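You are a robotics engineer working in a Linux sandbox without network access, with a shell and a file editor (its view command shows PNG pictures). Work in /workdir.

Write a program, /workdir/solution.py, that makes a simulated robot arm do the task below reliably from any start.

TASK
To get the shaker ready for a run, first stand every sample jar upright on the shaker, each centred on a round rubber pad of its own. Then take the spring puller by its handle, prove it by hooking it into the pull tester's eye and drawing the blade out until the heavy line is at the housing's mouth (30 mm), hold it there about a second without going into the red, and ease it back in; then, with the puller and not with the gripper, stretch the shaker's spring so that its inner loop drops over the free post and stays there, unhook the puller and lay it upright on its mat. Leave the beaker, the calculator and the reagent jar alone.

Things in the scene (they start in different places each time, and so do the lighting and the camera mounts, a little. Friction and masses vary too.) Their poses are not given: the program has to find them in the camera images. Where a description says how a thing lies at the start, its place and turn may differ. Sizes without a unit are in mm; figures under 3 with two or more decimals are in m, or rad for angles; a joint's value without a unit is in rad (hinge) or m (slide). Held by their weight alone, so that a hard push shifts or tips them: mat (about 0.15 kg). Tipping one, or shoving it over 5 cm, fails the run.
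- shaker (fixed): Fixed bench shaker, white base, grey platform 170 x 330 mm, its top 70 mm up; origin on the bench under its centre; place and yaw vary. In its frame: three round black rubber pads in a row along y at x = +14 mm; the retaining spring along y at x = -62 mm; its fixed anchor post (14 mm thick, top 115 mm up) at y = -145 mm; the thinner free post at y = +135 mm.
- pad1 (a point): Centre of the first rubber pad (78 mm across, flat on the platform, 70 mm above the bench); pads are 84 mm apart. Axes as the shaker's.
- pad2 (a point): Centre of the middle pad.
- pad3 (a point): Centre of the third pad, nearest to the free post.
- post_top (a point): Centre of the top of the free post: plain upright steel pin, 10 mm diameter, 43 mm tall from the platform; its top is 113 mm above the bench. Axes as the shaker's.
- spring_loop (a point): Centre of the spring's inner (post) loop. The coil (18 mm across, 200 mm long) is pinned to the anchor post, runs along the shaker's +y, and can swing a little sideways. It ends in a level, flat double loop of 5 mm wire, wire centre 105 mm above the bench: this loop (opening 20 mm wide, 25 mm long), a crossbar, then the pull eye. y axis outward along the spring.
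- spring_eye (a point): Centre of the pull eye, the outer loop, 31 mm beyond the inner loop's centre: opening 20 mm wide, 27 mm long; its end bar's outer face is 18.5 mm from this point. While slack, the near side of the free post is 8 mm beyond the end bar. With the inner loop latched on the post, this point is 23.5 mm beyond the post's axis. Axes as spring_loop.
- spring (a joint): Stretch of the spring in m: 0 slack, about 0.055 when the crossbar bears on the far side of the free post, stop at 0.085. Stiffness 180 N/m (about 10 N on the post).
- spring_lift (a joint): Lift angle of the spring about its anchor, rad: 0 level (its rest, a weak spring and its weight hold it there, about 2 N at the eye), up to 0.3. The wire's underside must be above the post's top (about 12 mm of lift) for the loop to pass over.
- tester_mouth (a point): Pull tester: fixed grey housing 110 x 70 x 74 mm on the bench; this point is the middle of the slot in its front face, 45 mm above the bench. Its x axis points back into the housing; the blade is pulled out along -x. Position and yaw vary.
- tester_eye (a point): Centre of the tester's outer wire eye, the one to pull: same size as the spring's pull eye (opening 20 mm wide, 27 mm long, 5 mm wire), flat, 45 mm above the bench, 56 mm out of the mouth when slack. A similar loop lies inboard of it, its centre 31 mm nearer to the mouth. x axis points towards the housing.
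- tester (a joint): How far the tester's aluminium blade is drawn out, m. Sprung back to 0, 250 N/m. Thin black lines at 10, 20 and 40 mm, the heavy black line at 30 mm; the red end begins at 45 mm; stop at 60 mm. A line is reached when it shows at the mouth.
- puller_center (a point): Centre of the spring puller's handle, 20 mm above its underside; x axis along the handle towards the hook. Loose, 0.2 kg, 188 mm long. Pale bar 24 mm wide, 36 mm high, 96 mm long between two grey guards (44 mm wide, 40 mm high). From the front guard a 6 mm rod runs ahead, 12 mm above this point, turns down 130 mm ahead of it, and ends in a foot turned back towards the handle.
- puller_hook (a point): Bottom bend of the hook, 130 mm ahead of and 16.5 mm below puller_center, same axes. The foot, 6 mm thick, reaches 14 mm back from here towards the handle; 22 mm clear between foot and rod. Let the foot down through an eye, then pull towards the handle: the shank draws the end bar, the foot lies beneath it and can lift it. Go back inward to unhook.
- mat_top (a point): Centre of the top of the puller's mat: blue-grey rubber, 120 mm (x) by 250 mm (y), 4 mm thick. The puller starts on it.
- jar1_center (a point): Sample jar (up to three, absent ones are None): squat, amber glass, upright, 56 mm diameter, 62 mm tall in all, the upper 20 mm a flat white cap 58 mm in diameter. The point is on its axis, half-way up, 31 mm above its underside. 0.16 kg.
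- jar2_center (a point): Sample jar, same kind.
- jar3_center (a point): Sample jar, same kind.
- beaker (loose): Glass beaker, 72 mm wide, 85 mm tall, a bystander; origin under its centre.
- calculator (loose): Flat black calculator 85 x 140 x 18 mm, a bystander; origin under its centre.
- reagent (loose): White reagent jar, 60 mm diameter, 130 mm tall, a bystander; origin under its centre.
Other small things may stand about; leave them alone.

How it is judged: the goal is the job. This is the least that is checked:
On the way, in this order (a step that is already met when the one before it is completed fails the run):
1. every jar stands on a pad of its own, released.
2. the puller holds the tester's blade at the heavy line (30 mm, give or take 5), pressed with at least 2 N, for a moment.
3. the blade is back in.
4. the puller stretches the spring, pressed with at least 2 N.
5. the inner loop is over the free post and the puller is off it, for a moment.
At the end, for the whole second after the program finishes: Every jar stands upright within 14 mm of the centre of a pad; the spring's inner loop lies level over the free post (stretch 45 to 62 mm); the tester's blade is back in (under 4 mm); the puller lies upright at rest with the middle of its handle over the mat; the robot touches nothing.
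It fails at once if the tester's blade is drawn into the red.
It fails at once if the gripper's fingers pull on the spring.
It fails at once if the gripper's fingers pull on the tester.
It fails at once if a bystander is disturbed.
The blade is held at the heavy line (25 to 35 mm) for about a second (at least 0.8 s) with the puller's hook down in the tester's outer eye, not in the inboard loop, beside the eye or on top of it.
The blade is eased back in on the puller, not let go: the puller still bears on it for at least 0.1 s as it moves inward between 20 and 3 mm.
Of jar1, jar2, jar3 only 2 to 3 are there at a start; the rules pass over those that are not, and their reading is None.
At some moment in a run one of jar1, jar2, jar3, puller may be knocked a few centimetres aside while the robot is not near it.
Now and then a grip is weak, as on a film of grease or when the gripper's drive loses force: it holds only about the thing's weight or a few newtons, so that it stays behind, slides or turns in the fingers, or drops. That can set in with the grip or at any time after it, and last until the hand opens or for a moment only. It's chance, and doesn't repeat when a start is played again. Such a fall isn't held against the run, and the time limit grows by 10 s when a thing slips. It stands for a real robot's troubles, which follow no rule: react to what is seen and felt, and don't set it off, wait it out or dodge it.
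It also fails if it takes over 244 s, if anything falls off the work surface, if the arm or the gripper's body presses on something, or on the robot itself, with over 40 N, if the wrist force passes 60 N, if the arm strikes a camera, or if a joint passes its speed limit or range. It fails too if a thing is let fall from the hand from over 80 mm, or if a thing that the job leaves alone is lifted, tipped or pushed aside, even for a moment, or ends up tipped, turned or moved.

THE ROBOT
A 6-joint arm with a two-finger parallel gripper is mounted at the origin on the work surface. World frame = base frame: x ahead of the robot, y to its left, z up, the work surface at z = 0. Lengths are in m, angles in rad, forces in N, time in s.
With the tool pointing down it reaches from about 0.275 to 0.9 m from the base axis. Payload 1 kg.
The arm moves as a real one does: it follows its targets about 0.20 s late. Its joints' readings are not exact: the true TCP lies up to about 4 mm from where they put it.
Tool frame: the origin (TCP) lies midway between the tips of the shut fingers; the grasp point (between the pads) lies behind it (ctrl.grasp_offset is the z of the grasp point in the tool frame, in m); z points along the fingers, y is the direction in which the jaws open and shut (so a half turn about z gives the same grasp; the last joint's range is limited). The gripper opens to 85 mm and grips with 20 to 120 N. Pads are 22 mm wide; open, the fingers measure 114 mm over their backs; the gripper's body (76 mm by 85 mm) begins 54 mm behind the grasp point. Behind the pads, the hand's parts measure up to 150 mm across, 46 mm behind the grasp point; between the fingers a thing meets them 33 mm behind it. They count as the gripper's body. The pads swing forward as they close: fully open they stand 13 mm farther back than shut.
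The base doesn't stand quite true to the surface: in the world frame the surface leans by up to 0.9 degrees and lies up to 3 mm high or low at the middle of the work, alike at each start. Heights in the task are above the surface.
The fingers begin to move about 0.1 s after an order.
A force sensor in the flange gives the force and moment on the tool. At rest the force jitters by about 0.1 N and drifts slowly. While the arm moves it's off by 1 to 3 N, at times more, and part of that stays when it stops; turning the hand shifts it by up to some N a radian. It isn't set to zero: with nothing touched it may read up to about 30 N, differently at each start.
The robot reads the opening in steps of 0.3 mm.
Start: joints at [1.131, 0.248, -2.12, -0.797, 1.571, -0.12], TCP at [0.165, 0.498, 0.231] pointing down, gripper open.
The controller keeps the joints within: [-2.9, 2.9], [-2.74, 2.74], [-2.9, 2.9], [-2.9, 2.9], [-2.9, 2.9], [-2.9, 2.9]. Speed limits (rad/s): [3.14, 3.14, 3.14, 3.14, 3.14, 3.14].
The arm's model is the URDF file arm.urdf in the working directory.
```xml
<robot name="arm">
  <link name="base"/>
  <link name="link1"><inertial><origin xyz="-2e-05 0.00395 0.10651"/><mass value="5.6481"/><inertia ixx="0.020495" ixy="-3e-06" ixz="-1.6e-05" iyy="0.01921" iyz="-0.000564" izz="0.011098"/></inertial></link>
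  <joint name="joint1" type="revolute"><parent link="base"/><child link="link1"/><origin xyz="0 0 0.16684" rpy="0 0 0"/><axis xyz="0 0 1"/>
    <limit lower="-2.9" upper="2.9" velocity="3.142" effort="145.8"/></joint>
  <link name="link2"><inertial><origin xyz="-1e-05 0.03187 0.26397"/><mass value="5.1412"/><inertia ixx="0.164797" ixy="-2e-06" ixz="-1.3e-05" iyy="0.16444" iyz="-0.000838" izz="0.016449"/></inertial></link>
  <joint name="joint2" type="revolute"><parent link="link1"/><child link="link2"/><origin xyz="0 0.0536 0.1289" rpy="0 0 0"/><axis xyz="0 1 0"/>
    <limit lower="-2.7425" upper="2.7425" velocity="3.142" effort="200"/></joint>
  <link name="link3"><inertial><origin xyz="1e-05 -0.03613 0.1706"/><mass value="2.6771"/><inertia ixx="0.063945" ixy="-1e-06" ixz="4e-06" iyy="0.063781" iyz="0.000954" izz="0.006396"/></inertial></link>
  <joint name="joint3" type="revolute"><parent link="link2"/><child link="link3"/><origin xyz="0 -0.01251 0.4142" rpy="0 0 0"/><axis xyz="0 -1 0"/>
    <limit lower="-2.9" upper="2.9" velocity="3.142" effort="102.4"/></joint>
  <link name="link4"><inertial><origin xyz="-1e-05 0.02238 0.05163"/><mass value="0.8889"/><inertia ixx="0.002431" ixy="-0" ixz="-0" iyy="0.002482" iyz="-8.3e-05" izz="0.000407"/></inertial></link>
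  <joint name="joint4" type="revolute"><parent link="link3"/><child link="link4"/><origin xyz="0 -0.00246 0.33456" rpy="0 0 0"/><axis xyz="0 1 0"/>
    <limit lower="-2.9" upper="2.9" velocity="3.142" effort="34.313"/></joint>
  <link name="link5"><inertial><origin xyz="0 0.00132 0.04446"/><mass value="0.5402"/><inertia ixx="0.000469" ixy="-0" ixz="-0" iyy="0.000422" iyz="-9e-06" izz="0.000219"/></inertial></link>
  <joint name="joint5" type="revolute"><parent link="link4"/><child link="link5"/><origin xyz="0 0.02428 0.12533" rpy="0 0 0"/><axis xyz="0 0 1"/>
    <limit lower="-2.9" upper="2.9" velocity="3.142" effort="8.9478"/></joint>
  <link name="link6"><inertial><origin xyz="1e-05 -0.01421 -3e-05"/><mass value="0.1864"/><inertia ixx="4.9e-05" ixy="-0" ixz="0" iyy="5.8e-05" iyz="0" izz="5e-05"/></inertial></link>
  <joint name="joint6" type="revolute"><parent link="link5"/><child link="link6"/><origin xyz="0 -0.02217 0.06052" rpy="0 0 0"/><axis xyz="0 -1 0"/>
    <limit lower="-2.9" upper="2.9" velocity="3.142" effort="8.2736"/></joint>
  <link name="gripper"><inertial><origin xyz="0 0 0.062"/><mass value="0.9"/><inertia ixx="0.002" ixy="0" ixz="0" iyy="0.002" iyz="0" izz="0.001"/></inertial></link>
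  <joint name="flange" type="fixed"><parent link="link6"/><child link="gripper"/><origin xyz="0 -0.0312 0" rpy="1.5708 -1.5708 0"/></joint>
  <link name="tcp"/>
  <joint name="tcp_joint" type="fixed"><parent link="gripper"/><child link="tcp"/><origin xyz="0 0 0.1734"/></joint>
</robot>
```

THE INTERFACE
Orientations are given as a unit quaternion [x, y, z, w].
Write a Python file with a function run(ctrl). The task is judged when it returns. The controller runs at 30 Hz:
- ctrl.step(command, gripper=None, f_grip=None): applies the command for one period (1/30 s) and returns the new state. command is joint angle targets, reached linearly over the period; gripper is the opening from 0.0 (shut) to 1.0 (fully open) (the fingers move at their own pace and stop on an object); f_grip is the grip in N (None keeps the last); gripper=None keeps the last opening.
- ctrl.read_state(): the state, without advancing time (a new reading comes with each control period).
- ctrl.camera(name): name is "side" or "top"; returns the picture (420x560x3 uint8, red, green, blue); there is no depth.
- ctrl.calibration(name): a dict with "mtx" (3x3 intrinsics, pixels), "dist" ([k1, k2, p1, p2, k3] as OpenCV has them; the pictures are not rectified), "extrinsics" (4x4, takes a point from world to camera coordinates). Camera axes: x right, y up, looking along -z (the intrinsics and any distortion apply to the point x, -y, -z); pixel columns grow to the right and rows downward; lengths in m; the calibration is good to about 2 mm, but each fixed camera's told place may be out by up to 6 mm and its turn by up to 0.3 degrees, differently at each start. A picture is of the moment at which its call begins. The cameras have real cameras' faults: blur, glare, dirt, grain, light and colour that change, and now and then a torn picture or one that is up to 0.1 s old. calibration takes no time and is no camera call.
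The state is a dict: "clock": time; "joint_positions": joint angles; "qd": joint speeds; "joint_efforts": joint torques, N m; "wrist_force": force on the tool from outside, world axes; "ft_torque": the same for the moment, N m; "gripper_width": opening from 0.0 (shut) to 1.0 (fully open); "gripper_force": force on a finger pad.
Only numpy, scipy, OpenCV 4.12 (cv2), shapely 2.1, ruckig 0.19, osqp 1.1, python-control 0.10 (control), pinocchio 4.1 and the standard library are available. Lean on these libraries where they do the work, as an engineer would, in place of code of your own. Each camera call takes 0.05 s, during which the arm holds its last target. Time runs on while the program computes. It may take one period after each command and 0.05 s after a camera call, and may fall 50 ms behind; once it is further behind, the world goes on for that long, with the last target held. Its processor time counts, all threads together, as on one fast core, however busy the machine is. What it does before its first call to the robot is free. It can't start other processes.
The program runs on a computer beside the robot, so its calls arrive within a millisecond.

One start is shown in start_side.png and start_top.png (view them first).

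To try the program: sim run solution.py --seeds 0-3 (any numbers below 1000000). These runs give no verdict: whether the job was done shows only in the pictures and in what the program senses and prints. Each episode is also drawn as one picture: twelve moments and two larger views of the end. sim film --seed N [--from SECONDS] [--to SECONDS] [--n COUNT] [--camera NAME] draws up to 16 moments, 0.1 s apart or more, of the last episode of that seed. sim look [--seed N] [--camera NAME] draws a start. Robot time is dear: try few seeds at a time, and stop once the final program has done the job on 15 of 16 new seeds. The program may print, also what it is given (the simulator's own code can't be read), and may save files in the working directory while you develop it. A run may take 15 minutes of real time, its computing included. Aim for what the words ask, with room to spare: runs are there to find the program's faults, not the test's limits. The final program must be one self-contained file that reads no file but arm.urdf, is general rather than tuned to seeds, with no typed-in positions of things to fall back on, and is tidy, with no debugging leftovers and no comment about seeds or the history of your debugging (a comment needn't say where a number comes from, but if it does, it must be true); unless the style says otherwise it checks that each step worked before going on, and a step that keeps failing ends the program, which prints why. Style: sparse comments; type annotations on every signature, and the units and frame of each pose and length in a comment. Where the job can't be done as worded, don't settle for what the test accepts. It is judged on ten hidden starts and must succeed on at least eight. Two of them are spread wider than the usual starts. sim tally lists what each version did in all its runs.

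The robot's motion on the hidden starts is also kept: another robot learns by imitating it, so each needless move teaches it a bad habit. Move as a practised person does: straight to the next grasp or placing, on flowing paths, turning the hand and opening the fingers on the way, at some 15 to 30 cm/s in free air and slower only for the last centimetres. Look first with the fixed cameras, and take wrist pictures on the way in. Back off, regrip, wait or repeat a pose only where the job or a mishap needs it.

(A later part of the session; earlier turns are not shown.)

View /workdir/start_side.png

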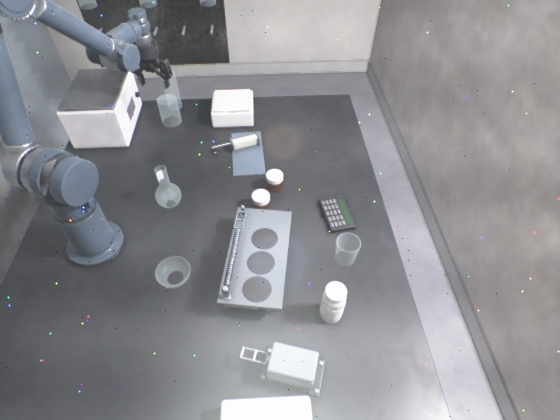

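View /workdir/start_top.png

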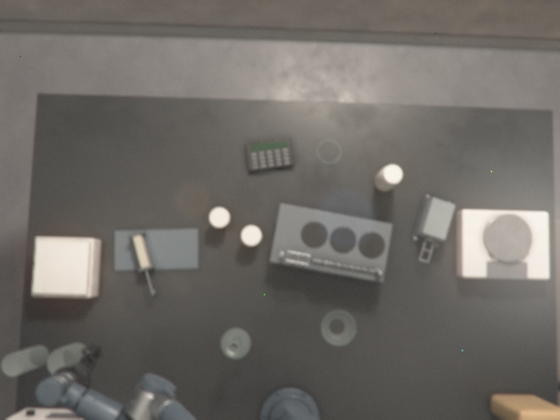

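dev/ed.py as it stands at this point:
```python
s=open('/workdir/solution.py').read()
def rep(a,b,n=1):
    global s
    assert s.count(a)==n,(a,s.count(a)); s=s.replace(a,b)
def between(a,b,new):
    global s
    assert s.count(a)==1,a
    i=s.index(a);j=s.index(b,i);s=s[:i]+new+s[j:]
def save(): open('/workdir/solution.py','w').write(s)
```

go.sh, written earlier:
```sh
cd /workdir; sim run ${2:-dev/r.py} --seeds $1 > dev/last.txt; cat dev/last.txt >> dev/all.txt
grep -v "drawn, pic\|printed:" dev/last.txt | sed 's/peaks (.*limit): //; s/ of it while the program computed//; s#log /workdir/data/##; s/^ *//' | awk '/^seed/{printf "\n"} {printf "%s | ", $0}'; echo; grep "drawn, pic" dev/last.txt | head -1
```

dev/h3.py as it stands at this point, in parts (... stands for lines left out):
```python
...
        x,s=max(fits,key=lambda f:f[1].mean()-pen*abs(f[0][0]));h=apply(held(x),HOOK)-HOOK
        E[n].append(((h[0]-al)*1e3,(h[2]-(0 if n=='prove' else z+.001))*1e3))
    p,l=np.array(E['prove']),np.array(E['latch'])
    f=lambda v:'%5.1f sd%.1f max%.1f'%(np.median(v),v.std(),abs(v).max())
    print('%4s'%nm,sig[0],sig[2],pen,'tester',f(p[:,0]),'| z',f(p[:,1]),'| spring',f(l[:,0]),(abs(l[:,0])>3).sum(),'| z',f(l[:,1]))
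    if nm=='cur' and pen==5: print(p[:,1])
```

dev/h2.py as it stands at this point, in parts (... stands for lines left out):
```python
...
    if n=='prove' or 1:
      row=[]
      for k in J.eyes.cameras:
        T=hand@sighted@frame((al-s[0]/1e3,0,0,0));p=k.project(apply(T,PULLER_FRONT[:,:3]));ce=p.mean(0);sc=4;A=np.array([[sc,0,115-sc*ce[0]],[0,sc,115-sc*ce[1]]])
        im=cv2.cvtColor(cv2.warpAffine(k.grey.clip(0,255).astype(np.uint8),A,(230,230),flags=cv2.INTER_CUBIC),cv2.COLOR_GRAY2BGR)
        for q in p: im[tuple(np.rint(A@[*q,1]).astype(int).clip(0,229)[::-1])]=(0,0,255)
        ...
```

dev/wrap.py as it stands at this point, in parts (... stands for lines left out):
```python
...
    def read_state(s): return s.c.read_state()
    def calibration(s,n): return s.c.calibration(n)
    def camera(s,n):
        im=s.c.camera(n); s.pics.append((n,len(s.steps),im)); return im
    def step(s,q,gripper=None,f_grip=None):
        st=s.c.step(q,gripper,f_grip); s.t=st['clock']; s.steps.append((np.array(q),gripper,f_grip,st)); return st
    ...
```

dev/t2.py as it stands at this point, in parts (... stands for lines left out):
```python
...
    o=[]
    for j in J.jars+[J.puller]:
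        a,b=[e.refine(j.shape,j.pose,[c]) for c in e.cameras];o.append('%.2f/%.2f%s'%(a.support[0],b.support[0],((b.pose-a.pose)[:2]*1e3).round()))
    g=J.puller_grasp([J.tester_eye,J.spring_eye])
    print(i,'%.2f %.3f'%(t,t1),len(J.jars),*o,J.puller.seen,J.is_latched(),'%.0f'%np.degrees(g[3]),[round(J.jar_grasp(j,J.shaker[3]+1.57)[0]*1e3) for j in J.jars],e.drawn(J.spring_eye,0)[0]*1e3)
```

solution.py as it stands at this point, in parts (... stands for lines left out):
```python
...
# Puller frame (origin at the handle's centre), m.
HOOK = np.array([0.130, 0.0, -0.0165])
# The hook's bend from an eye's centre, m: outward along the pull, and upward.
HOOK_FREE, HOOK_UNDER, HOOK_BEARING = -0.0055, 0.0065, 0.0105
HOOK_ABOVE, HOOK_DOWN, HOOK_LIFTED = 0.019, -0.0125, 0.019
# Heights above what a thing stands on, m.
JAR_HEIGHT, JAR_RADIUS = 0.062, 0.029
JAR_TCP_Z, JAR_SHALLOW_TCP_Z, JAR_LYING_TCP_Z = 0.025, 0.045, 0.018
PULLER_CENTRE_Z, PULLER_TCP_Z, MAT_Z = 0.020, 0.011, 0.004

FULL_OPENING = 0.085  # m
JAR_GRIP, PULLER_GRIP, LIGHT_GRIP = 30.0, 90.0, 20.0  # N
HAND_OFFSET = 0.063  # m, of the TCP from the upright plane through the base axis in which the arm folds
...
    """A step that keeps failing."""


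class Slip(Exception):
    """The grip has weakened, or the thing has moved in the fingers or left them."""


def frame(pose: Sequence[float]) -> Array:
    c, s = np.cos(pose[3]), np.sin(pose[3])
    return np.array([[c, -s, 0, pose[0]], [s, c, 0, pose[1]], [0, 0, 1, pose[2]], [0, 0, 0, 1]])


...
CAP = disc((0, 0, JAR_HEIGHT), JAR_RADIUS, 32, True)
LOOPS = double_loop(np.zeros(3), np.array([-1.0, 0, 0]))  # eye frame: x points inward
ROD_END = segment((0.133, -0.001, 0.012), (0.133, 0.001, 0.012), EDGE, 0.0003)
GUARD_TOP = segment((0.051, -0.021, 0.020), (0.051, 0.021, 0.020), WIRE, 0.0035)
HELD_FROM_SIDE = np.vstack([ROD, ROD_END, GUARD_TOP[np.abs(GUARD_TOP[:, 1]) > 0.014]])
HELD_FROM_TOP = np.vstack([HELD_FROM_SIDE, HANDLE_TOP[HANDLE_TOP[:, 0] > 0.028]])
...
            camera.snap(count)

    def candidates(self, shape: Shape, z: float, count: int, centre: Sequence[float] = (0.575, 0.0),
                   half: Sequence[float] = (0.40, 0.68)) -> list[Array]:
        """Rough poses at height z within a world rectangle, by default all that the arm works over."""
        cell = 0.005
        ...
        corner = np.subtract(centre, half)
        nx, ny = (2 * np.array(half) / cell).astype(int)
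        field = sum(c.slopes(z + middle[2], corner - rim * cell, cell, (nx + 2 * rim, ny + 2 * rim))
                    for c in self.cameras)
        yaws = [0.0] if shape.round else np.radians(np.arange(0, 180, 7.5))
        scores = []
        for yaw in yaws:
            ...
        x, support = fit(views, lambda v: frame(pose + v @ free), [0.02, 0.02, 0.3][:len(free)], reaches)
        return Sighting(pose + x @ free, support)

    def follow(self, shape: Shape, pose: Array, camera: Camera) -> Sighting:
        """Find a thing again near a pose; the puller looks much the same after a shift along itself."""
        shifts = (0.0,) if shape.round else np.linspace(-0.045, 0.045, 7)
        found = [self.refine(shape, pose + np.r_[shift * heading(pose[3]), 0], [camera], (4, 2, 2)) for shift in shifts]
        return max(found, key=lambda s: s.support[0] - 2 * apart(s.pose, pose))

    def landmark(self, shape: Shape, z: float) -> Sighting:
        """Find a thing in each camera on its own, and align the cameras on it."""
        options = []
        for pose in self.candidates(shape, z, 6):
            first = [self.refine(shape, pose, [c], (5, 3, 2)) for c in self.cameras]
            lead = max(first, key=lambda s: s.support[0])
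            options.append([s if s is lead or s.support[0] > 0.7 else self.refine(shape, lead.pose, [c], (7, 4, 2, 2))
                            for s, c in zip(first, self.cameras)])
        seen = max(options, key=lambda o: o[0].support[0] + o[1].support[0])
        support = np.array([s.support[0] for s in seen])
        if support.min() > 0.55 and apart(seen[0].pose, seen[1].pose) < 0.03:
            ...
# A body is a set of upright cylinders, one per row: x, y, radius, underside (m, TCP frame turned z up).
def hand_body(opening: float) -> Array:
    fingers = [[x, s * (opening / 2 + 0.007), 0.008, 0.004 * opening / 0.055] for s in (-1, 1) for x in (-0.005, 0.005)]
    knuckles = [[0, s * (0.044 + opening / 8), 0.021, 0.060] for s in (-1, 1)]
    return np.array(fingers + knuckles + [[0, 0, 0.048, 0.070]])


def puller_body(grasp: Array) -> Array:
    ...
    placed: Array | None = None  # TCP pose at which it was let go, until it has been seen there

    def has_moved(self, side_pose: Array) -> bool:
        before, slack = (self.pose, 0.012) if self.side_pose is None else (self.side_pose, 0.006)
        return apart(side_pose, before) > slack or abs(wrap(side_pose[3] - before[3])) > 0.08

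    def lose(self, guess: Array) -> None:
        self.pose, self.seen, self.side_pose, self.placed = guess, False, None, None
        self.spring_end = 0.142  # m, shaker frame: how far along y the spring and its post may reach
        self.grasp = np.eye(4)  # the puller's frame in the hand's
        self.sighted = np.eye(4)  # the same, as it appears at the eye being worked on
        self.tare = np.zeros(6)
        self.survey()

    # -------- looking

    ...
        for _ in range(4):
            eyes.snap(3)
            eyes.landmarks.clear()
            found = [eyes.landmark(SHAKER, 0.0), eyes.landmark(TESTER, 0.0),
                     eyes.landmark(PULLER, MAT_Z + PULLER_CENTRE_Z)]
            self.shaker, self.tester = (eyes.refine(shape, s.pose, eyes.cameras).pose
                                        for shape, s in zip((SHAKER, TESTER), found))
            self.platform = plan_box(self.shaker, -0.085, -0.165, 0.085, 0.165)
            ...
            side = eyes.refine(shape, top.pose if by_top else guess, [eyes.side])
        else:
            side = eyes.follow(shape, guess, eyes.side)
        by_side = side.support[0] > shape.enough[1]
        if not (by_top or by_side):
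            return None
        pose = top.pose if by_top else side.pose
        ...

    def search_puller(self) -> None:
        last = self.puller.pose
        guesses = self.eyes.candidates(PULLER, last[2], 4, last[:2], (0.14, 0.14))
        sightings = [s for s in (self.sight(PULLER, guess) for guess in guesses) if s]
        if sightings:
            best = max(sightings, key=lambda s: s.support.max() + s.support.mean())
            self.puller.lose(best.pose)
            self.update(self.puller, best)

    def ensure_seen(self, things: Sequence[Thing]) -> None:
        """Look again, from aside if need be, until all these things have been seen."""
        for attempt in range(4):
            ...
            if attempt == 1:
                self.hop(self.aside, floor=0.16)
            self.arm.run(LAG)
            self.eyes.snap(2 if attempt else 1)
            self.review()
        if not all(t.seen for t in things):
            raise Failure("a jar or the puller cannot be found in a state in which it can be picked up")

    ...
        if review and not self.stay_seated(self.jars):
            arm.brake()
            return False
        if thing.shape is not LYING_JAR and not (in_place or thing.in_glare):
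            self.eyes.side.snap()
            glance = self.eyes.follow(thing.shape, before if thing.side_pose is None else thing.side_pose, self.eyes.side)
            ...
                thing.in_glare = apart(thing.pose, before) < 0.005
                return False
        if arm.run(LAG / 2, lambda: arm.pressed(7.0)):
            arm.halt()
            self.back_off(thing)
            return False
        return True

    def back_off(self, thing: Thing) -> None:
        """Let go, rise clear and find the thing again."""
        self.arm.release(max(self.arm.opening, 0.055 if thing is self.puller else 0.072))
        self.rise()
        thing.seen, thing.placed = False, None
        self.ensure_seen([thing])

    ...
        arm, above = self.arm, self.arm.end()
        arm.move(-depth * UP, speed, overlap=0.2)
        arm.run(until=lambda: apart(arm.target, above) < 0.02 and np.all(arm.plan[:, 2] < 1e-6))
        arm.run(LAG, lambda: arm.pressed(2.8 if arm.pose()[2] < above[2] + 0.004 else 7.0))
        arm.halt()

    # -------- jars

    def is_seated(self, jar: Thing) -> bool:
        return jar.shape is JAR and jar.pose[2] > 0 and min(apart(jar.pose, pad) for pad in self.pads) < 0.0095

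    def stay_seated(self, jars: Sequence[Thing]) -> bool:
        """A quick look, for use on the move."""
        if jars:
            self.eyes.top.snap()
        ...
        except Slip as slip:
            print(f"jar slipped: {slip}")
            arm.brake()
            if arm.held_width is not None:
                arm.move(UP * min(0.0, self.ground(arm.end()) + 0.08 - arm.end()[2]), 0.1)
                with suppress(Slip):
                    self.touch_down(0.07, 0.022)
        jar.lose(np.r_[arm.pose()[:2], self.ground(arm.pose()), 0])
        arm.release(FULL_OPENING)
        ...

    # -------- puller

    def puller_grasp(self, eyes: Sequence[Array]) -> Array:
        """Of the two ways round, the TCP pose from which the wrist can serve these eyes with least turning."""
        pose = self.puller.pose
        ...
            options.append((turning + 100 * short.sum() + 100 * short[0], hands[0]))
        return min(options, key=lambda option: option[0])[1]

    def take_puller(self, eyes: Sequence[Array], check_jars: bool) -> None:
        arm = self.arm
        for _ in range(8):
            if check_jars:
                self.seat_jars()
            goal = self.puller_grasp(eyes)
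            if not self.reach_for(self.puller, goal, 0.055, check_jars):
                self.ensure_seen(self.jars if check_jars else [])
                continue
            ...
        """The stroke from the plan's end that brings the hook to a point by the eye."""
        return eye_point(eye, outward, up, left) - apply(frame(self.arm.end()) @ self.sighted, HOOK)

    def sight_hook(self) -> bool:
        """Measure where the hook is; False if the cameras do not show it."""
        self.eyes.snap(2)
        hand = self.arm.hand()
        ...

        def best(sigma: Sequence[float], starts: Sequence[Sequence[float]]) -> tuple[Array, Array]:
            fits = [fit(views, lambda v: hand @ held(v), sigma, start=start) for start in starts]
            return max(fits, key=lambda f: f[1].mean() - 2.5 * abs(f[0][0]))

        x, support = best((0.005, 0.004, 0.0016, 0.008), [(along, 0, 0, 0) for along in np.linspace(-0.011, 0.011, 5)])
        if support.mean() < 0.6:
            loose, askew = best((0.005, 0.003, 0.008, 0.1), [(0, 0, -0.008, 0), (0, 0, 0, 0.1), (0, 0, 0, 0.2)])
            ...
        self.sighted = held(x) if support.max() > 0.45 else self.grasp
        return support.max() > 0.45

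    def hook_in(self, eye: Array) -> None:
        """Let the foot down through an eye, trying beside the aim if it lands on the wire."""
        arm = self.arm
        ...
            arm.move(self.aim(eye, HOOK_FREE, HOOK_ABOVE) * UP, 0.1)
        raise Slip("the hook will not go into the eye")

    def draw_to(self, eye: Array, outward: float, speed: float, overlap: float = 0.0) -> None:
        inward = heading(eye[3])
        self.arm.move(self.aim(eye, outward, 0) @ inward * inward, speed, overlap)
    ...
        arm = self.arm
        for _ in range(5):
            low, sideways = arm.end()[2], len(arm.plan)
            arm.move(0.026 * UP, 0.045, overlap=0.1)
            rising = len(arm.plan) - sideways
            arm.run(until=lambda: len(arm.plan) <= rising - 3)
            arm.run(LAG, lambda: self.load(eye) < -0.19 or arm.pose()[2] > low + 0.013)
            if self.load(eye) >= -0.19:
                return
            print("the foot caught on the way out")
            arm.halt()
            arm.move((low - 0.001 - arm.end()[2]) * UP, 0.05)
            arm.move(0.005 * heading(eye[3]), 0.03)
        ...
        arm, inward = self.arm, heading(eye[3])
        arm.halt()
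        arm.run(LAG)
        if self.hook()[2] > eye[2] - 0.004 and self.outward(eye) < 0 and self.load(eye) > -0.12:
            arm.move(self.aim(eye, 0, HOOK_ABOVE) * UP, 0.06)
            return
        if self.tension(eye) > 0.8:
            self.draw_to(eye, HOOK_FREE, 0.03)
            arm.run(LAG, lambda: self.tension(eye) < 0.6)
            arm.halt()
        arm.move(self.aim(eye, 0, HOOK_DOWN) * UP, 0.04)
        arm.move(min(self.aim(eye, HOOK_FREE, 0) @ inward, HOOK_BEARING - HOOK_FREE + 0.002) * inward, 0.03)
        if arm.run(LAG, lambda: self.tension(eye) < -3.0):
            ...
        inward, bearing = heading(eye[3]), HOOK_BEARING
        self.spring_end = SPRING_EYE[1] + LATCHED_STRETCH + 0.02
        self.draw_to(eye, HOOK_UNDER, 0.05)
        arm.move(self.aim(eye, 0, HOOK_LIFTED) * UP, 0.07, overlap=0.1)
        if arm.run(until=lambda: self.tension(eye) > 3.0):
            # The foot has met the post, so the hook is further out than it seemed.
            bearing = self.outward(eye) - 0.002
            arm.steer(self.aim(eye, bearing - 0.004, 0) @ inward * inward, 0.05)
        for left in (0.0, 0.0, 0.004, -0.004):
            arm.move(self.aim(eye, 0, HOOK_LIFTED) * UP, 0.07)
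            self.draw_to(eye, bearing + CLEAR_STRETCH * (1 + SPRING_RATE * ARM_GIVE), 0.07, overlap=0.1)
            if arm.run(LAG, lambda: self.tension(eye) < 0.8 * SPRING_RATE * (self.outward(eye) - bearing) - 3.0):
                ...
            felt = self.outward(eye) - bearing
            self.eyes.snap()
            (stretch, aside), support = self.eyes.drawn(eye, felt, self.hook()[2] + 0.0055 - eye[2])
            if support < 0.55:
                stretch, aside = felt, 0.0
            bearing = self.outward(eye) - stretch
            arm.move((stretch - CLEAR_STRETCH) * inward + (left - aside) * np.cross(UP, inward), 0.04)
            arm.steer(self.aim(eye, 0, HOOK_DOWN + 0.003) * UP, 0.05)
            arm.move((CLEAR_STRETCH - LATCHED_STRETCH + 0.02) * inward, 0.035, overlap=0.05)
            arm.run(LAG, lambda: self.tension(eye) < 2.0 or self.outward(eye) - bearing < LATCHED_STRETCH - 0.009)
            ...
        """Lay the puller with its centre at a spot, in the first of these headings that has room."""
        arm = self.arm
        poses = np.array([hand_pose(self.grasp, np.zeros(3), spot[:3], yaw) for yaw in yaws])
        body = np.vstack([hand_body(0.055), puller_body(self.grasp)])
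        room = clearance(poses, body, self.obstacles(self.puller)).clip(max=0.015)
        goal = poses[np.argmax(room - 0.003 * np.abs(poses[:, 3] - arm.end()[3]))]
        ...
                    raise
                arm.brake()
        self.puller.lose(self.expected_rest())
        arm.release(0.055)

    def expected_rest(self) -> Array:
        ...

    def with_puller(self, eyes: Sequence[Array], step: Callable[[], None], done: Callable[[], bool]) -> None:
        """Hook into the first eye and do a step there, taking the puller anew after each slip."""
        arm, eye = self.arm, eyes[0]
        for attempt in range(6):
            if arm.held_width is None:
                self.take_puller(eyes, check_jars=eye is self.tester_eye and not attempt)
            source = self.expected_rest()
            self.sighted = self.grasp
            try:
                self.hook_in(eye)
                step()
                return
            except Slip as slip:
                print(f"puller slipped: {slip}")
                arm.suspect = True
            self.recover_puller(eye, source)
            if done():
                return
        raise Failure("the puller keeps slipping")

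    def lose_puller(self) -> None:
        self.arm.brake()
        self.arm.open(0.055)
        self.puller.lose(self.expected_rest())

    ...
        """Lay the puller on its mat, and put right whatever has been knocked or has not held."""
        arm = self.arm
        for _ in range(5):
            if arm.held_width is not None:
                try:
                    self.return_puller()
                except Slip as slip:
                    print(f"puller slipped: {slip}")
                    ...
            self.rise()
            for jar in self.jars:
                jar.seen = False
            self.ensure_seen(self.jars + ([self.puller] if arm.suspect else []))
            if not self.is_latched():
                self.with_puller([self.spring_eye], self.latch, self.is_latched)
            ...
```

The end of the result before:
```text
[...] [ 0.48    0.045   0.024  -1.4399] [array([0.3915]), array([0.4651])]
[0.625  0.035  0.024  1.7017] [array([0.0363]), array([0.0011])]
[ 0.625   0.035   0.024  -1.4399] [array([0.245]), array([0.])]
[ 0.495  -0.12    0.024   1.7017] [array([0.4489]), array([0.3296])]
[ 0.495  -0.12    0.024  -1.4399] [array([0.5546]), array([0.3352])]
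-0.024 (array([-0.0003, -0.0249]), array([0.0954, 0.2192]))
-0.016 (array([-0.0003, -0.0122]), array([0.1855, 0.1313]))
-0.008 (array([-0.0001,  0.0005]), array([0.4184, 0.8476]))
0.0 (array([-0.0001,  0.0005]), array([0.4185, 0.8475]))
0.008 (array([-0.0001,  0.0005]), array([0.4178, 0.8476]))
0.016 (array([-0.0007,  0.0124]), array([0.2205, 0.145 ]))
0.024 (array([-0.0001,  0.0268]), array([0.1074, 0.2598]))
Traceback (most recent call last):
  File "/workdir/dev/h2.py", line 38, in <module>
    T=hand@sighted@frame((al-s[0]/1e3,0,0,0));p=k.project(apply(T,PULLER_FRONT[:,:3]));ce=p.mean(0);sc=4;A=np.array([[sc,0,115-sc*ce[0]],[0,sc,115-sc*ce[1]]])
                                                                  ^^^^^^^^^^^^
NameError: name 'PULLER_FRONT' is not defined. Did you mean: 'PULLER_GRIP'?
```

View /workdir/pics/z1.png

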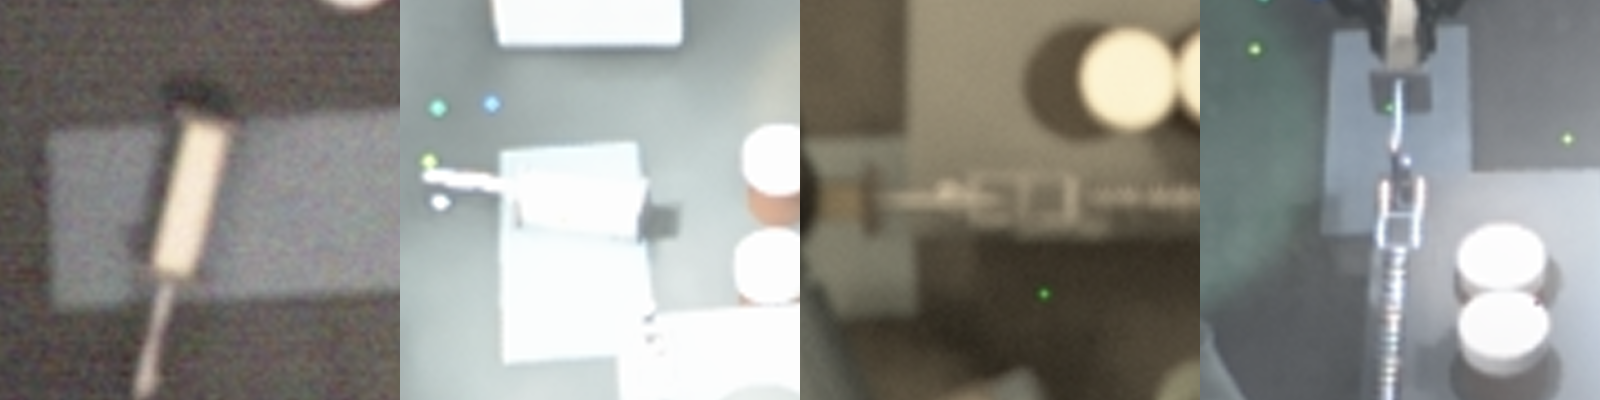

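```bash
cd /workdir; sed -i 's/PULLER_FRONT/HELD_FROM_TOP/' dev/h2.py; cat > dev/h3.py <<'E'
from h2 import *
import copy
CS=[(r,n,[copy.copy(c) for c in J.eyes.cameras],hand,grasp,al,z) for r,n,J,hand,grasp,s,al,z in cases(sys.argv[1:])]
CS=[c for c in CS if abs(c[5])<.015]
print([round(c[5]*1e3) for c in CS if c[1]=='latch'])
W=GUARD_TOP[np.abs(GUARD_TOP[:,1])>.014];H=HANDLE_TOP[HANDLE_TOP[:,0]>.028];v=np.vstack
V={'cur':(HELD_FROM_TOP,HELD_FROM_SIDE),'old':(v([ROD,ROD_END[::2],H]),v([ROD,ROD_END])),'topW':(v([ROD,ROD_END[::2],H,W]),v([ROD,ROD_END])),'sideW':(v([ROD,ROD_END[::2],H]),v([ROD,ROD_END,W])),'noend':(v([ROD,H,W]),v([ROD,ROD_END])),'noend2':(v([ROD,H]),v([ROD,ROD_END])),'toponly':(v([ROD,H,W]),v([ROD]))}
for nm,(a,b) in V.items():
  for sig,st,pen in(((.002,.004,.0016,.008),(0,),3),((.003,.004,.0016,.008),(0,-.006,.006),8),((.005,.004,.0016,.008),np.linspace(-.011,.011,5),2.5)):
    E={'prove':[],'latch':[]}
    for r,n,cams,hand,grasp,al,z in CS:
        held=lambda v:pin.SE3(pin.exp3(np.array([0,v[3],0])),v[:3]).homogeneous
        fits=[fit(list(zip(cams,(a,b))),lambda v:hand@grasp@held(v),sig,start=(s,0,0,0)) for s in st]
        x,s=max(fits,key=lambda f:f[1].mean()-pen*abs(f[0][0]));h=apply(held(x),HOOK)-HOOK
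        E[n].append(((h[0]-al)*1e3,(h[2]-(0 if n=='prove' else z+.001))*1e3))
    p,l=np.array(E['prove']),np.array(E['latch'])
    f=lambda v:'%5.1f sd%.1f max%.1f'%(np.median(v),v.std(),abs(v).max())
    print('%7s'%nm,sig[0],'tester',f(p[:,0]),'| spring',f(l[:,0]),(abs(l[:,0])>3).sum(),'| z',f(l[:,1]))
E
python3 dev/h3.py 23987442 23983450 23999094 24026844 24030370 24041961 24065708 24081728 24114214 24129867 24170172 24176637 23850935 23853389 23843006 23826687 23126801 23138139 23120193 23120950 23182562 23185038 23195878 23411837 23464162 23470500 23476432 23490545 23525861 23541499
```

```text
[-3, -5, -4, -4, -1, -2, -5, -4, -2, -4, -2, -3, -2, -5, -4, -6, -4, 2, -2, -2, -4, -3, -5, -1, -2, -7, -5, -2, -3, -2]
    cur 0.002 tester   1.5 sd1.3 max3.1 | spring   1.4 sd1.5 max6.2 4 | z   1.3 sd4.9 max20.0
    cur 0.003 tester   1.5 sd1.2 max3.0 | spring   1.1 sd1.8 max6.2 5 | z   1.0 sd5.2 max21.6
    cur 0.005 tester   1.4 sd1.2 max3.1 | spring   0.9 sd2.0 max7.2 5 | z   0.9 sd5.3 max22.4
    old 0.002 tester   0.7 sd1.2 max3.3 | spring   1.1 sd1.1 max3.3 2 | z   1.3 sd5.1 max20.6
    old 0.003 tester   0.6 sd1.1 max2.6 | spring   0.4 sd1.5 max6.4 1 | z   1.1 sd5.3 max22.3
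    old 0.005 tester   0.5 sd1.6 max7.1 | spring   0.2 sd1.7 max7.5 1 | z   0.9 sd5.4 max22.7
   topW 0.002 tester   1.0 sd1.2 max3.0 | spring   1.4 sd1.4 max6.1 5 | z   1.4 sd5.2 max21.0
   topW 0.003 tester   1.1 sd1.1 max2.4 | spring   1.2 sd1.5 max6.2 4 | z   1.1 sd5.2 max21.0
   topW 0.005 tester   1.0 sd1.2 max2.9 | spring   0.9 sd1.5 max6.2 2 | z   1.0 sd5.1 max21.0
  sideW 0.002 tester   1.1 sd1.3 max3.0 | spring   1.1 sd1.4 max6.3 2 | z   1.2 sd5.0 max20.2
  sideW 0.003 tester   1.2 sd1.2 max2.9 | spring   0.6 sd1.9 max7.2 3 | z   1.0 sd5.4 max22.4
  sideW 0.005 tester   1.2 sd1.2 max3.0 | spring   0.5 sd2.1 max7.5 3 | z   0.9 sd5.4 max22.4
  noend 0.002 tester   0.9 sd1.2 max3.0 | spring   1.6 sd1.4 max6.1 6 | z   1.5 sd5.1 max21.1
  noend 0.003 tester   0.9 sd1.0 max2.4 | spring   1.4 sd1.6 max6.2 7 | z   1.4 sd5.1 max21.0
  noend 0.005 tester   0.9 sd1.0 max2.3 | spring   1.3 sd1.7 max6.2 6 | z   1.3 sd5.1 max21.0
 noend2 0.002 tester   0.7 sd1.2 max3.4 | spring   1.3 sd1.3 max5.2 3 | z   1.3 sd5.2 max21.8
 noend2 0.003 tester   0.5 sd1.0 max2.6 | spring   0.8 sd1.2 max5.6 1 | z   1.2 sd5.2 max22.0
 noend2 0.005 tester   0.5 sd1.0 max2.4 | spring   0.4 sd1.6 max7.5 1 | z   1.0 sd5.3 max22.7
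toponly 0.002 tester   1.9 sd1.8 max6.8 | spring   1.7 sd1.5 max6.1 7 | z   0.7 sd5.4 max22.4
toponly 0.003 tester   1.7 sd1.6 max7.7 | spring   1.4 sd1.6 max6.2 6 | z   0.7 sd5.4 max22.3
toponly 0.005 tester   1.6 sd1.6 max8.2 | spring   1.3 sd2.3 max10.2 5 | z   0.6 sd5.4 max22.3
```

```bash
cd /workdir; python3 - <<'E'
import sys;sys.path.insert(0,'dev');sys.dont_write_bytecode=True
from ed import *
between("GUARD_TOP = ","LYING_CAP",'''HELD_FROM_SIDE = np.vstack([ROD, ROD_END])
HELD_FROM_TOP = np.vstack([ROD, HANDLE_TOP[HANDLE_TOP[:, 0] > 0.028]])
''')
rep("-0.0055, 0.0065, 0.0105","-0.0055, 0.007, 0.0105")
rep("HOOK_ABOVE, HOOK_DOWN, HOOK_LIFTED = 0.019, -0.0125, 0.019","HOOK_ABOVE, HOOK_DOWN, HOOK_DEEP, HOOK_LIFTED = 0.019, -0.0105, -0.0135, 0.019")
rep("HOOK_DOWN + 0.003) * UP","HOOK_DOWN) * UP")
rep("    def sight_hook(self) -> bool:\n        \"\"\"Measure where the hook is;","    def sight_hook(self, spread: float) -> bool:\n        \"\"\"Measure where the hook is, known so far to `spread` along the pull;")
rep("- 2.5 * abs(f[0][0]))","- 0.02 * abs(f[0][0]) / spread)")
rep("best((0.005, 0.004, 0.0016, 0.008), [(along, 0, 0, 0) for along in np.linspace(-0.011, 0.011, 5)])","best((spread, 0.004, 0.0016, 0.008), [(k * spread, 0, 0, 0) for k in range(-2, 3)])")
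between("    def hook_in(","    def draw_to(",'''    def hook_in(self, eye: Array, misses: int) -> None:
        """Let the foot down through an eye, trying beside the aim if it lands on the wire."""
        arm = self.arm
        # At the spring the post stands under the rod, and the tester has already shown how the puller is held.
        depth, spread = (HOOK_DEEP, 0.005) if eye is self.tester_eye else (HOOK_DOWN, 0.003)
        self.hop(hand_pose(self.grasp, HOOK, eye_point(eye, HOOK_FREE, HOOK_ABOVE), eye[3]), self.puller, 0.15)
        for attempt, (out, left) in enumerate(0.001 * np.array([(0, 0), (-5, 0), (5, 0), (0, 6), (0, -6), (-9, 0)])):
            arm.run(LAG + 0.05)
            if not attempt:
                self.sight_hook(spread)
                # A knocked jar can have pushed the spring aside.
                (_, aside), support = self.eyes.drawn(eye, 0.0)
                self.swing = aside if support > 0.65 and abs(aside) > 0.003 else 0.0
                sighted = self.sighted
            self.tare = arm.wrench(5)
            self.sighted = sighted @ frame((out + 0.004 * misses, -left, 0, 0))
            stroke_in = self.aim(eye, HOOK_FREE, depth, self.swing)
            arm.move(stroke_in * (1, 1, 0), 0.05)
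            arm.steer(stroke_in * UP, 0.035)
            if not arm.run(LAG / 2, lambda: self.load(eye) > 0.3):
                return
            arm.halt()
            if self.hook()[2] < eye[2] - 0.004:
                self.sighted = frame((0, 0, -0.003, 0)) @ self.sighted
                arm.move(0.003 * UP, 0.03)
                return
            print("the hook landed on the wire")
            arm.move(self.aim(eye, 0, HOOK_ABOVE - 0.005) * UP, 0.1)
        raise Slip("the hook will not go into the eye")

''')
rep("        self.tare = np.zeros(6)\n","        self.tare = np.zeros(6)\n        self.swing = 0.0  # m, eye frame: how far to the left the eye being worked on was found\n")
rep('''class Slip(Exception):
    """The grip has weakened, or the thing has moved in the fingers or left them."""
''','''class Slip(Exception):
    """The grip has weakened, or the thing has moved in the fingers or left them."""


class Miss(Exception):
    """The hook has come up out of the spring's eye without it."""
''')
rep('''overlap=0.1)
            if arm.run(LAG, lambda: self.tension(eye) < 0.8 * SPRING_RATE * (self.outward(eye) - bearing) - 3.0):
                raise Slip("the hook does not draw the spring")
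''','''overlap=0.1)
            arm.move(-self.swing * np.cross(UP, inward), 0.03, overlap=0.7)
            self.swing = 0.0
            if arm.run(LAG, lambda: self.tension(eye) < 0.8 * SPRING_RATE * (self.outward(eye) - bearing) - 2.5):
                if self.outward(eye) - bearing < 0.03 and self.tension(eye) < 1.0 and abs(self.load(eye)) < 0.12:
                    raise Miss
                raise Slip("it slid while drawing the spring")
''')
rep('''            if support < 0.55:
                stretch, aside = felt, 0.0
''','''            stretch, aside = ((stretch + felt) / 2, aside) if support > 0.55 else (felt, 0.0)
''')
rep('''        if self.hook()[2] > eye[2] - 0.004 and self.outward(eye) < 0 and self.load(eye) > -0.12:
            arm.move(self.aim(eye, 0, HOOK_ABOVE) * UP, 0.06)
''','''        if self.hook()[2] > eye[2] - 0.004 and self.tension(eye) < 1.0 and self.load(eye) > -0.12:
            arm.move(self.aim(eye, 0, HOOK_ABOVE + 0.01) * UP, 0.06)
''')
rep('''        arm, eye = self.arm, eyes[0]
        for attempt in range(6):
''','''        arm, eye, misses = self.arm, eyes[0], 0
        for attempt in range(7):
''')
rep('''                self.hook_in(eye)
                step()
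                return
''','''                self.hook_in(eye, misses)
                step()
                return
            except Miss:
                print("the foot missed the end bar")
                arm.brake()
                misses = (misses + 1) % 3
                continue
''')
rep("                arm.suspect = True\n","                arm.suspect, misses = True, 0\n")
rep('"the puller keeps slipping"','"the puller keeps slipping or missing the eye"')
# hand model, tight grasps
rep('''    knuckles = [[0, s * (0.044 + opening / 8), 0.021, 0.060] for s in (-1, 1)]
    return np.array(fingers + knuckles + [[0, 0, 0.048, 0.070]])
''','''    links = [[0, s * (opening / 2 + out), 0.016, z] for s in (-1, 1) for out, z in ((0.005, 0.046), (0.016, 0.054))]
    knuckles = [[0, s * (0.044 + opening / 8), 0.021, 0.060] for s in (-1, 1)]
    return np.array(fingers + links + knuckles + [[0, 0, 0.048, 0.070]])
''')
between("    def puller_grasp(","    def take_puller(",'''    def puller_grasp(self, eyes: Sequence[Array]) -> tuple[Array, float]:
        """TCP pose and opening: as deep as there is room for, and the way round that serves these eyes best."""
        pose = self.puller.pose
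        ways = []
        for flip in (0.0, np.pi):
            grasp = frame((0, 0, PULLER_CENTRE_Z - PULLER_TCP_Z, flip))
            stops = [(np.zeros(3), pose[:3], pose[3])] + [(HOOK, eye_point(e, 0.02, 0), e[3]) for e in eyes]
            hands = [hand_pose(grasp, *stop) for stop in stops]
            short = np.array([abs(wrap(hand[3] + flip - stop[2])) for hand, stop in zip(hands, stops)])
            turning = np.abs(np.diff([self.arm.end()[3]] + [hand[3] for hand in hands])).sum()
            ways.append((turning + 100 * short.sum() + 100 * short[0], hands[0]))
        deep = min(ways, key=lambda way: way[0])[1]
        options = []
        for higher, opening, cost in ((0, PULLER_OPENING, 0), (0, 0.042, 0.002), (0.008, 0.042, 0.004), (0.014, 0.040, 0.006)):
            goal = deep + (0, 0, higher, 0)
            room = clearance(goal[None], hand_body(opening), self.obstacles(self.puller))[0]
            options.append((min(room, 0.008) - cost, goal, opening))
        return max(options, key=lambda option: option[0])[1:]

''')
rep("            goal = self.puller_grasp(eyes)\n            if not self.reach_for(self.puller, goal, 0.055, check_jars):","            if not self.reach_for(self.puller, *self.puller_grasp(eyes), check_jars):")
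rep("FULL_OPENING = 0.085  # m","FULL_OPENING, PULLER_OPENING, PULLER_RELEASE = 0.085, 0.055, 0.042  # m")
s0=s
rep("0.055 if thing is self.puller else 0.072","PULLER_RELEASE if thing is self.puller else 0.072")
rep("hand_body(0.055)","hand_body(PULLER_RELEASE)");rep("arm.release(0.055)","arm.release(PULLER_RELEASE)");rep("self.arm.open(0.055)","self.arm.open(PULLER_RELEASE)")
rep('''            arm.halt()
            self.back_off(thing)
            return False
        return True
''','''            arm.halt()
            highest = before[2] + (0.002 if thing is self.puller else JAR_SHALLOW_TCP_Z)
            if arm.target[2] > highest:
                self.back_off(thing)
                return False
            # The hand has met a neighbour, but is low enough to grip.
            arm.move(0.002 * UP, 0.03)
            arm.run(LAG)
        return True
''')
# puller search
rep('''                   half: Sequence[float] = (0.40, 0.68)) -> list[Array]:''','''                   half: Sequence[float] = (0.40, 0.68), cameras: Sequence[Camera] = ()) -> list[Array]:''')
rep("                    for c in self.cameras)\n        yaws","                    for c in cameras or self.cameras)\n        yaws")
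rep('''    def landmark(self, shape: Shape, z: float) -> Sighting:
        """Find a thing in each camera on its own, and align the cameras on it."""
        options = []
        for pose in self.candidates(shape, z, 6):
''','''    def guesses(self, shape: Shape, z: float, *area: Sequence[float]) -> list[Array]:
        """Candidates from both cameras together and, in case glare blinds the other, from each alone."""
        poses: list[Array] = []
        for count, cameras in ((5, self.cameras), (3, [self.top]), (2, [self.side])):
            poses += [pose for pose in self.candidates(shape, z, count, *area, cameras=cameras)
                      if all(apart(pose, p) > 0.012 or abs(wrap(pose[3] - p[3])) > 0.2 for p in poses)]
        return poses

    def landmark(self, shape: Shape, z: float, taken: shapely.Geometry | None = None) -> Sighting:
        """Find a thing outside a taken area, in each camera on its own, and align the cameras on it."""
        options = []
        for pose in self.guesses(shape, z):
            if shapely.contains_xy(taken, pose[0], pose[1]):
                continue
''')
rep("seen = max(options, key=lambda o: o[0].support[0] + o[1].support[0])","seen = max(options, key=lambda o: o[0].support[0] ** 2 + o[1].support[0] ** 2)")
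rep('''            found = [eyes.landmark(SHAKER, 0.0), eyes.landmark(TESTER, 0.0),
                     eyes.landmark(PULLER, MAT_Z + PULLER_CENTRE_Z)]
''','''            found = [eyes.landmark(SHAKER, 0.0)]
            taken = plan_box(found[0].pose, -0.1, -0.18, 0.1, 0.175)
            found += [eyes.landmark(TESTER, 0.0, taken), eyes.landmark(PULLER, MAT_Z + PULLER_CENTRE_Z, taken)]
''')
rep('''        guesses = self.eyes.candidates(PULLER, last[2], 4, last[:2], (0.14, 0.14))
        sightings = [s for s in (self.sight(PULLER, guess) for guess in guesses) if s]
''','''        guesses = [g for g in self.eyes.guesses(PULLER, last[2], last[:2], (0.14, 0.14))
                   if self.ground(g) == self.ground(last)]
        sightings = [s for s in (self.sight(PULLER, guess) for guess in guesses) if s]
''')
rep("        by_side = side.support[0] > shape.enough[1]\n","        by_side = side.support[0] > shape.enough[1] and not eyes.end_on(shape, side.pose)\n")
rep('''    def follow(''','''    def end_on(self, shape: Shape, pose: Array) -> bool:
        """Whether the side camera looks along the puller, and so cannot tell how far away it is."""
        view = pose[:3] - self.side.place
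        return shape is PULLER and abs(view @ heading(pose[3])) > 0.8 * np.linalg.norm(view[:2])

    def follow(''')
rep("s.support[0] - 2 * apart(s.pose, pose))","s.support[0] - 3 * apart(s.pose, pose))")
rep("not (in_place or thing.in_glare):","not (in_place or thing.in_glare or self.eyes.end_on(thing.shape, before)):")
rep('''        return apart(side_pose, before) > slack or abs(wrap(side_pose[3] - before[3])) > 0.08
''','''        along, across, _ = apply(frame((0, 0, 0, -before[3])), (side_pose - before)[:3])
        along /= 1.0 if self.shape.round else 2.3
        return np.hypot(along, across) > slack or abs(wrap(side_pose[3] - before[3])) > 0.08
''')
rep("(self.pose, 0.012) if","(self.pose, 0.010) if")
rep('''    def ensure_seen(self, things: Sequence[Thing]) -> None:''','''    def ensure_seen(self, things: Sequence[Thing], hidden: Thing | None = None) -> None:''')
rep('''            self.eyes.snap(2 if attempt else 1)
            self.review()
''','''            self.eyes.snap(2 if attempt else 1)
            self.review(hidden)
''')
rep('''        arm.run(LAG, lambda: arm.pressed(2.8 if arm.pose()[2] < above[2] + 0.004 else 7.0))
        arm.halt()
''','''        if not arm.run(LAG, lambda: arm.pressed(2.8 if arm.pose()[2] < above[2] + 0.004 else 7.0)):
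            arm.suspect = True
        arm.halt()
''')
rep('''            if arm.held_width is not None:
                try:
                    self.return_puller()
''','''            laid = False
            if arm.held_width is not None:
                try:
                    self.return_puller()
                    laid = not arm.suspect
''')
rep("self.ensure_seen(self.jars + ([self.puller] if arm.suspect else []))","self.ensure_seen(self.jars + [self.puller], self.puller if laid else None)")
save()
E
sed -i 's/g=J.puller_grasp(\[J.tester_eye,J.spring_eye\])/g=J.puller_grasp([J.tester_eye,J.spring_eye])[0]/' dev/t2.py; python3 dev/t2.py | awk '{print $1,$2,$4,$(NF-8),$(NF-7),$(NF-6),$(NF-5)}' | tr '\n' ';'
python3 - <<'E'
s=open('/workdir/dev/wrap.py').read()
s=s.replace("s.pics.append((n,len(s.steps),im))","s.pics.append((n,len(s.steps),im if len(s.pics)<75 else im[:1,:1]))")
open('/workdir/dev/wrap.py','w').write(s)
E
sh dev/go.sh 21,29,31,34
```

```text
0 0.50 3 True False 162 [14,;1 0.49 2 -0.] True False 174;2 0.47 3 -2.] True False 18;3 0.48 3 -0.] True False 182;4 0.48 3 True False 177 [14,;5 0.51 3 3.] True False 191;6 0.50 2 0.86/0.89[-1. -0.] True False;7 0.47 3 -1.] True False 180;8 0.45 3 -1.] True False 174;9 0.47 3 True False 187 [14,;10 0.45 3 True False 195 [11,;11 0.45 3 True False 191 [14,;12 0.46 3 -1.] True False 178;13 0.50 3 True False 179 [14,;14 0.47 3 -2.] True False 176;15 0.50 2 0. -1.] True False;16 0.46 3 -0.] True False 21;17 0.48 3 True False 162 [14,;18 0.47 3 1.] True False 163;19 0.44 3 -1.] True False 190;20 0.44 2 0. -0.] True False;21 0.44 3 -0.] True False 8;22 0.45 2 0.] True False 187;23 0.49 3 -1.] True False 174;
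seed 21: ran (54.0 s, 0.48 s) | {'wrist_N': 15.51, 'joint_speed': 0.63} | 0 survey 3j | 19.6 glance puller 0.85 10 | 22 take_p bias [2.6 0.5 0. ] yaw 8 | 26 sight_ True [3.1 4.  1.9] | 29 drawn exp 30.0 -> [27.  -0.1] 0.93 err 0.8 | 30 drawn exp 33.1 -> [30.3 -0.2] 0.93 err 0.6 | 37 sight_ True [-1.4  0.5 -0.8] | 41 drawn exp 61.0 -> [58.7  0.2] 0.88 err 2.4 | 53 finish jars off [0.2, 3.2, 6.8] puller off 5.0 | done | r24489748.pkl | 
seed 29: ran (46.28 s, 0.43 s) | {'wrist_N': 18.02, 'joint_speed': 0.45} | 0 survey 2j | 8.2 glance jar 0.62 0 | 15 take_p bias [-0.1  3.8  0. ] yaw 168 | 19 sight_ True [-2.2 -2.4  2.3] | 22 drawn exp 29.8 -> [28.7 -0.1] 0.87 err 1.2 | 29 sight_ True [-2.6  0.3  1.8] | 33 drawn exp 61.0 -> [60.6  1.3] 0.77 err 0.4 | 40.2 glance jar 0.63 1 | 45 finish jars off [7.7, 0.4] puller off 2.1 | done | r24482025.pkl | 
seed 31: ran (40.97 s, 0.43 s) | {'wrist_N': 12.04, 'joint_speed': 0.43} | 0 survey 2j | 15 take_p bias [1.2 1.  0. ] yaw 168 | 19 sight_ True [-0.3 -0.5  1. ] | 22 drawn exp 30.3 -> [26.7 -0.5] 0.71 err -0.1 | 23 drawn exp 33.6 -> [30.5 -0.7] 0.70 err -0.6 | 29 sight_ True [-1.9 -1.4 -0.4] | 33 drawn exp 60.6 -> [62.6 -0.3] 0.66 err -1.9 | 40 finish jars off [0.8, 3.3] puller off 0.8 | done | r24474394.pkl | 
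seed 34: ran (48.81 s, 0.49 s) | {'wrist_N': 14.43, 'joint_speed': 0.44} | 0 survey 3j | 23 take_p bias [1.4 0.4 0. ] yaw 200 | 27 sight_ True [0.3 0.8 4.1] | 30 drawn exp 30.2 -> [28.4 -0.1] 0.94 err 0.3 | 37 sight_ True [-1.5  0.9  0.9] | 41 drawn exp 60.7 -> [59.4  1. ] 0.83 err 1.3 | 47 finish jars off [1.5, 0.3, 3.8] puller off 0.9 | done | r24483058.pkl | 4 run | 
seed 21 drawn, picture: /workdir/pics/film_80_21.png
```

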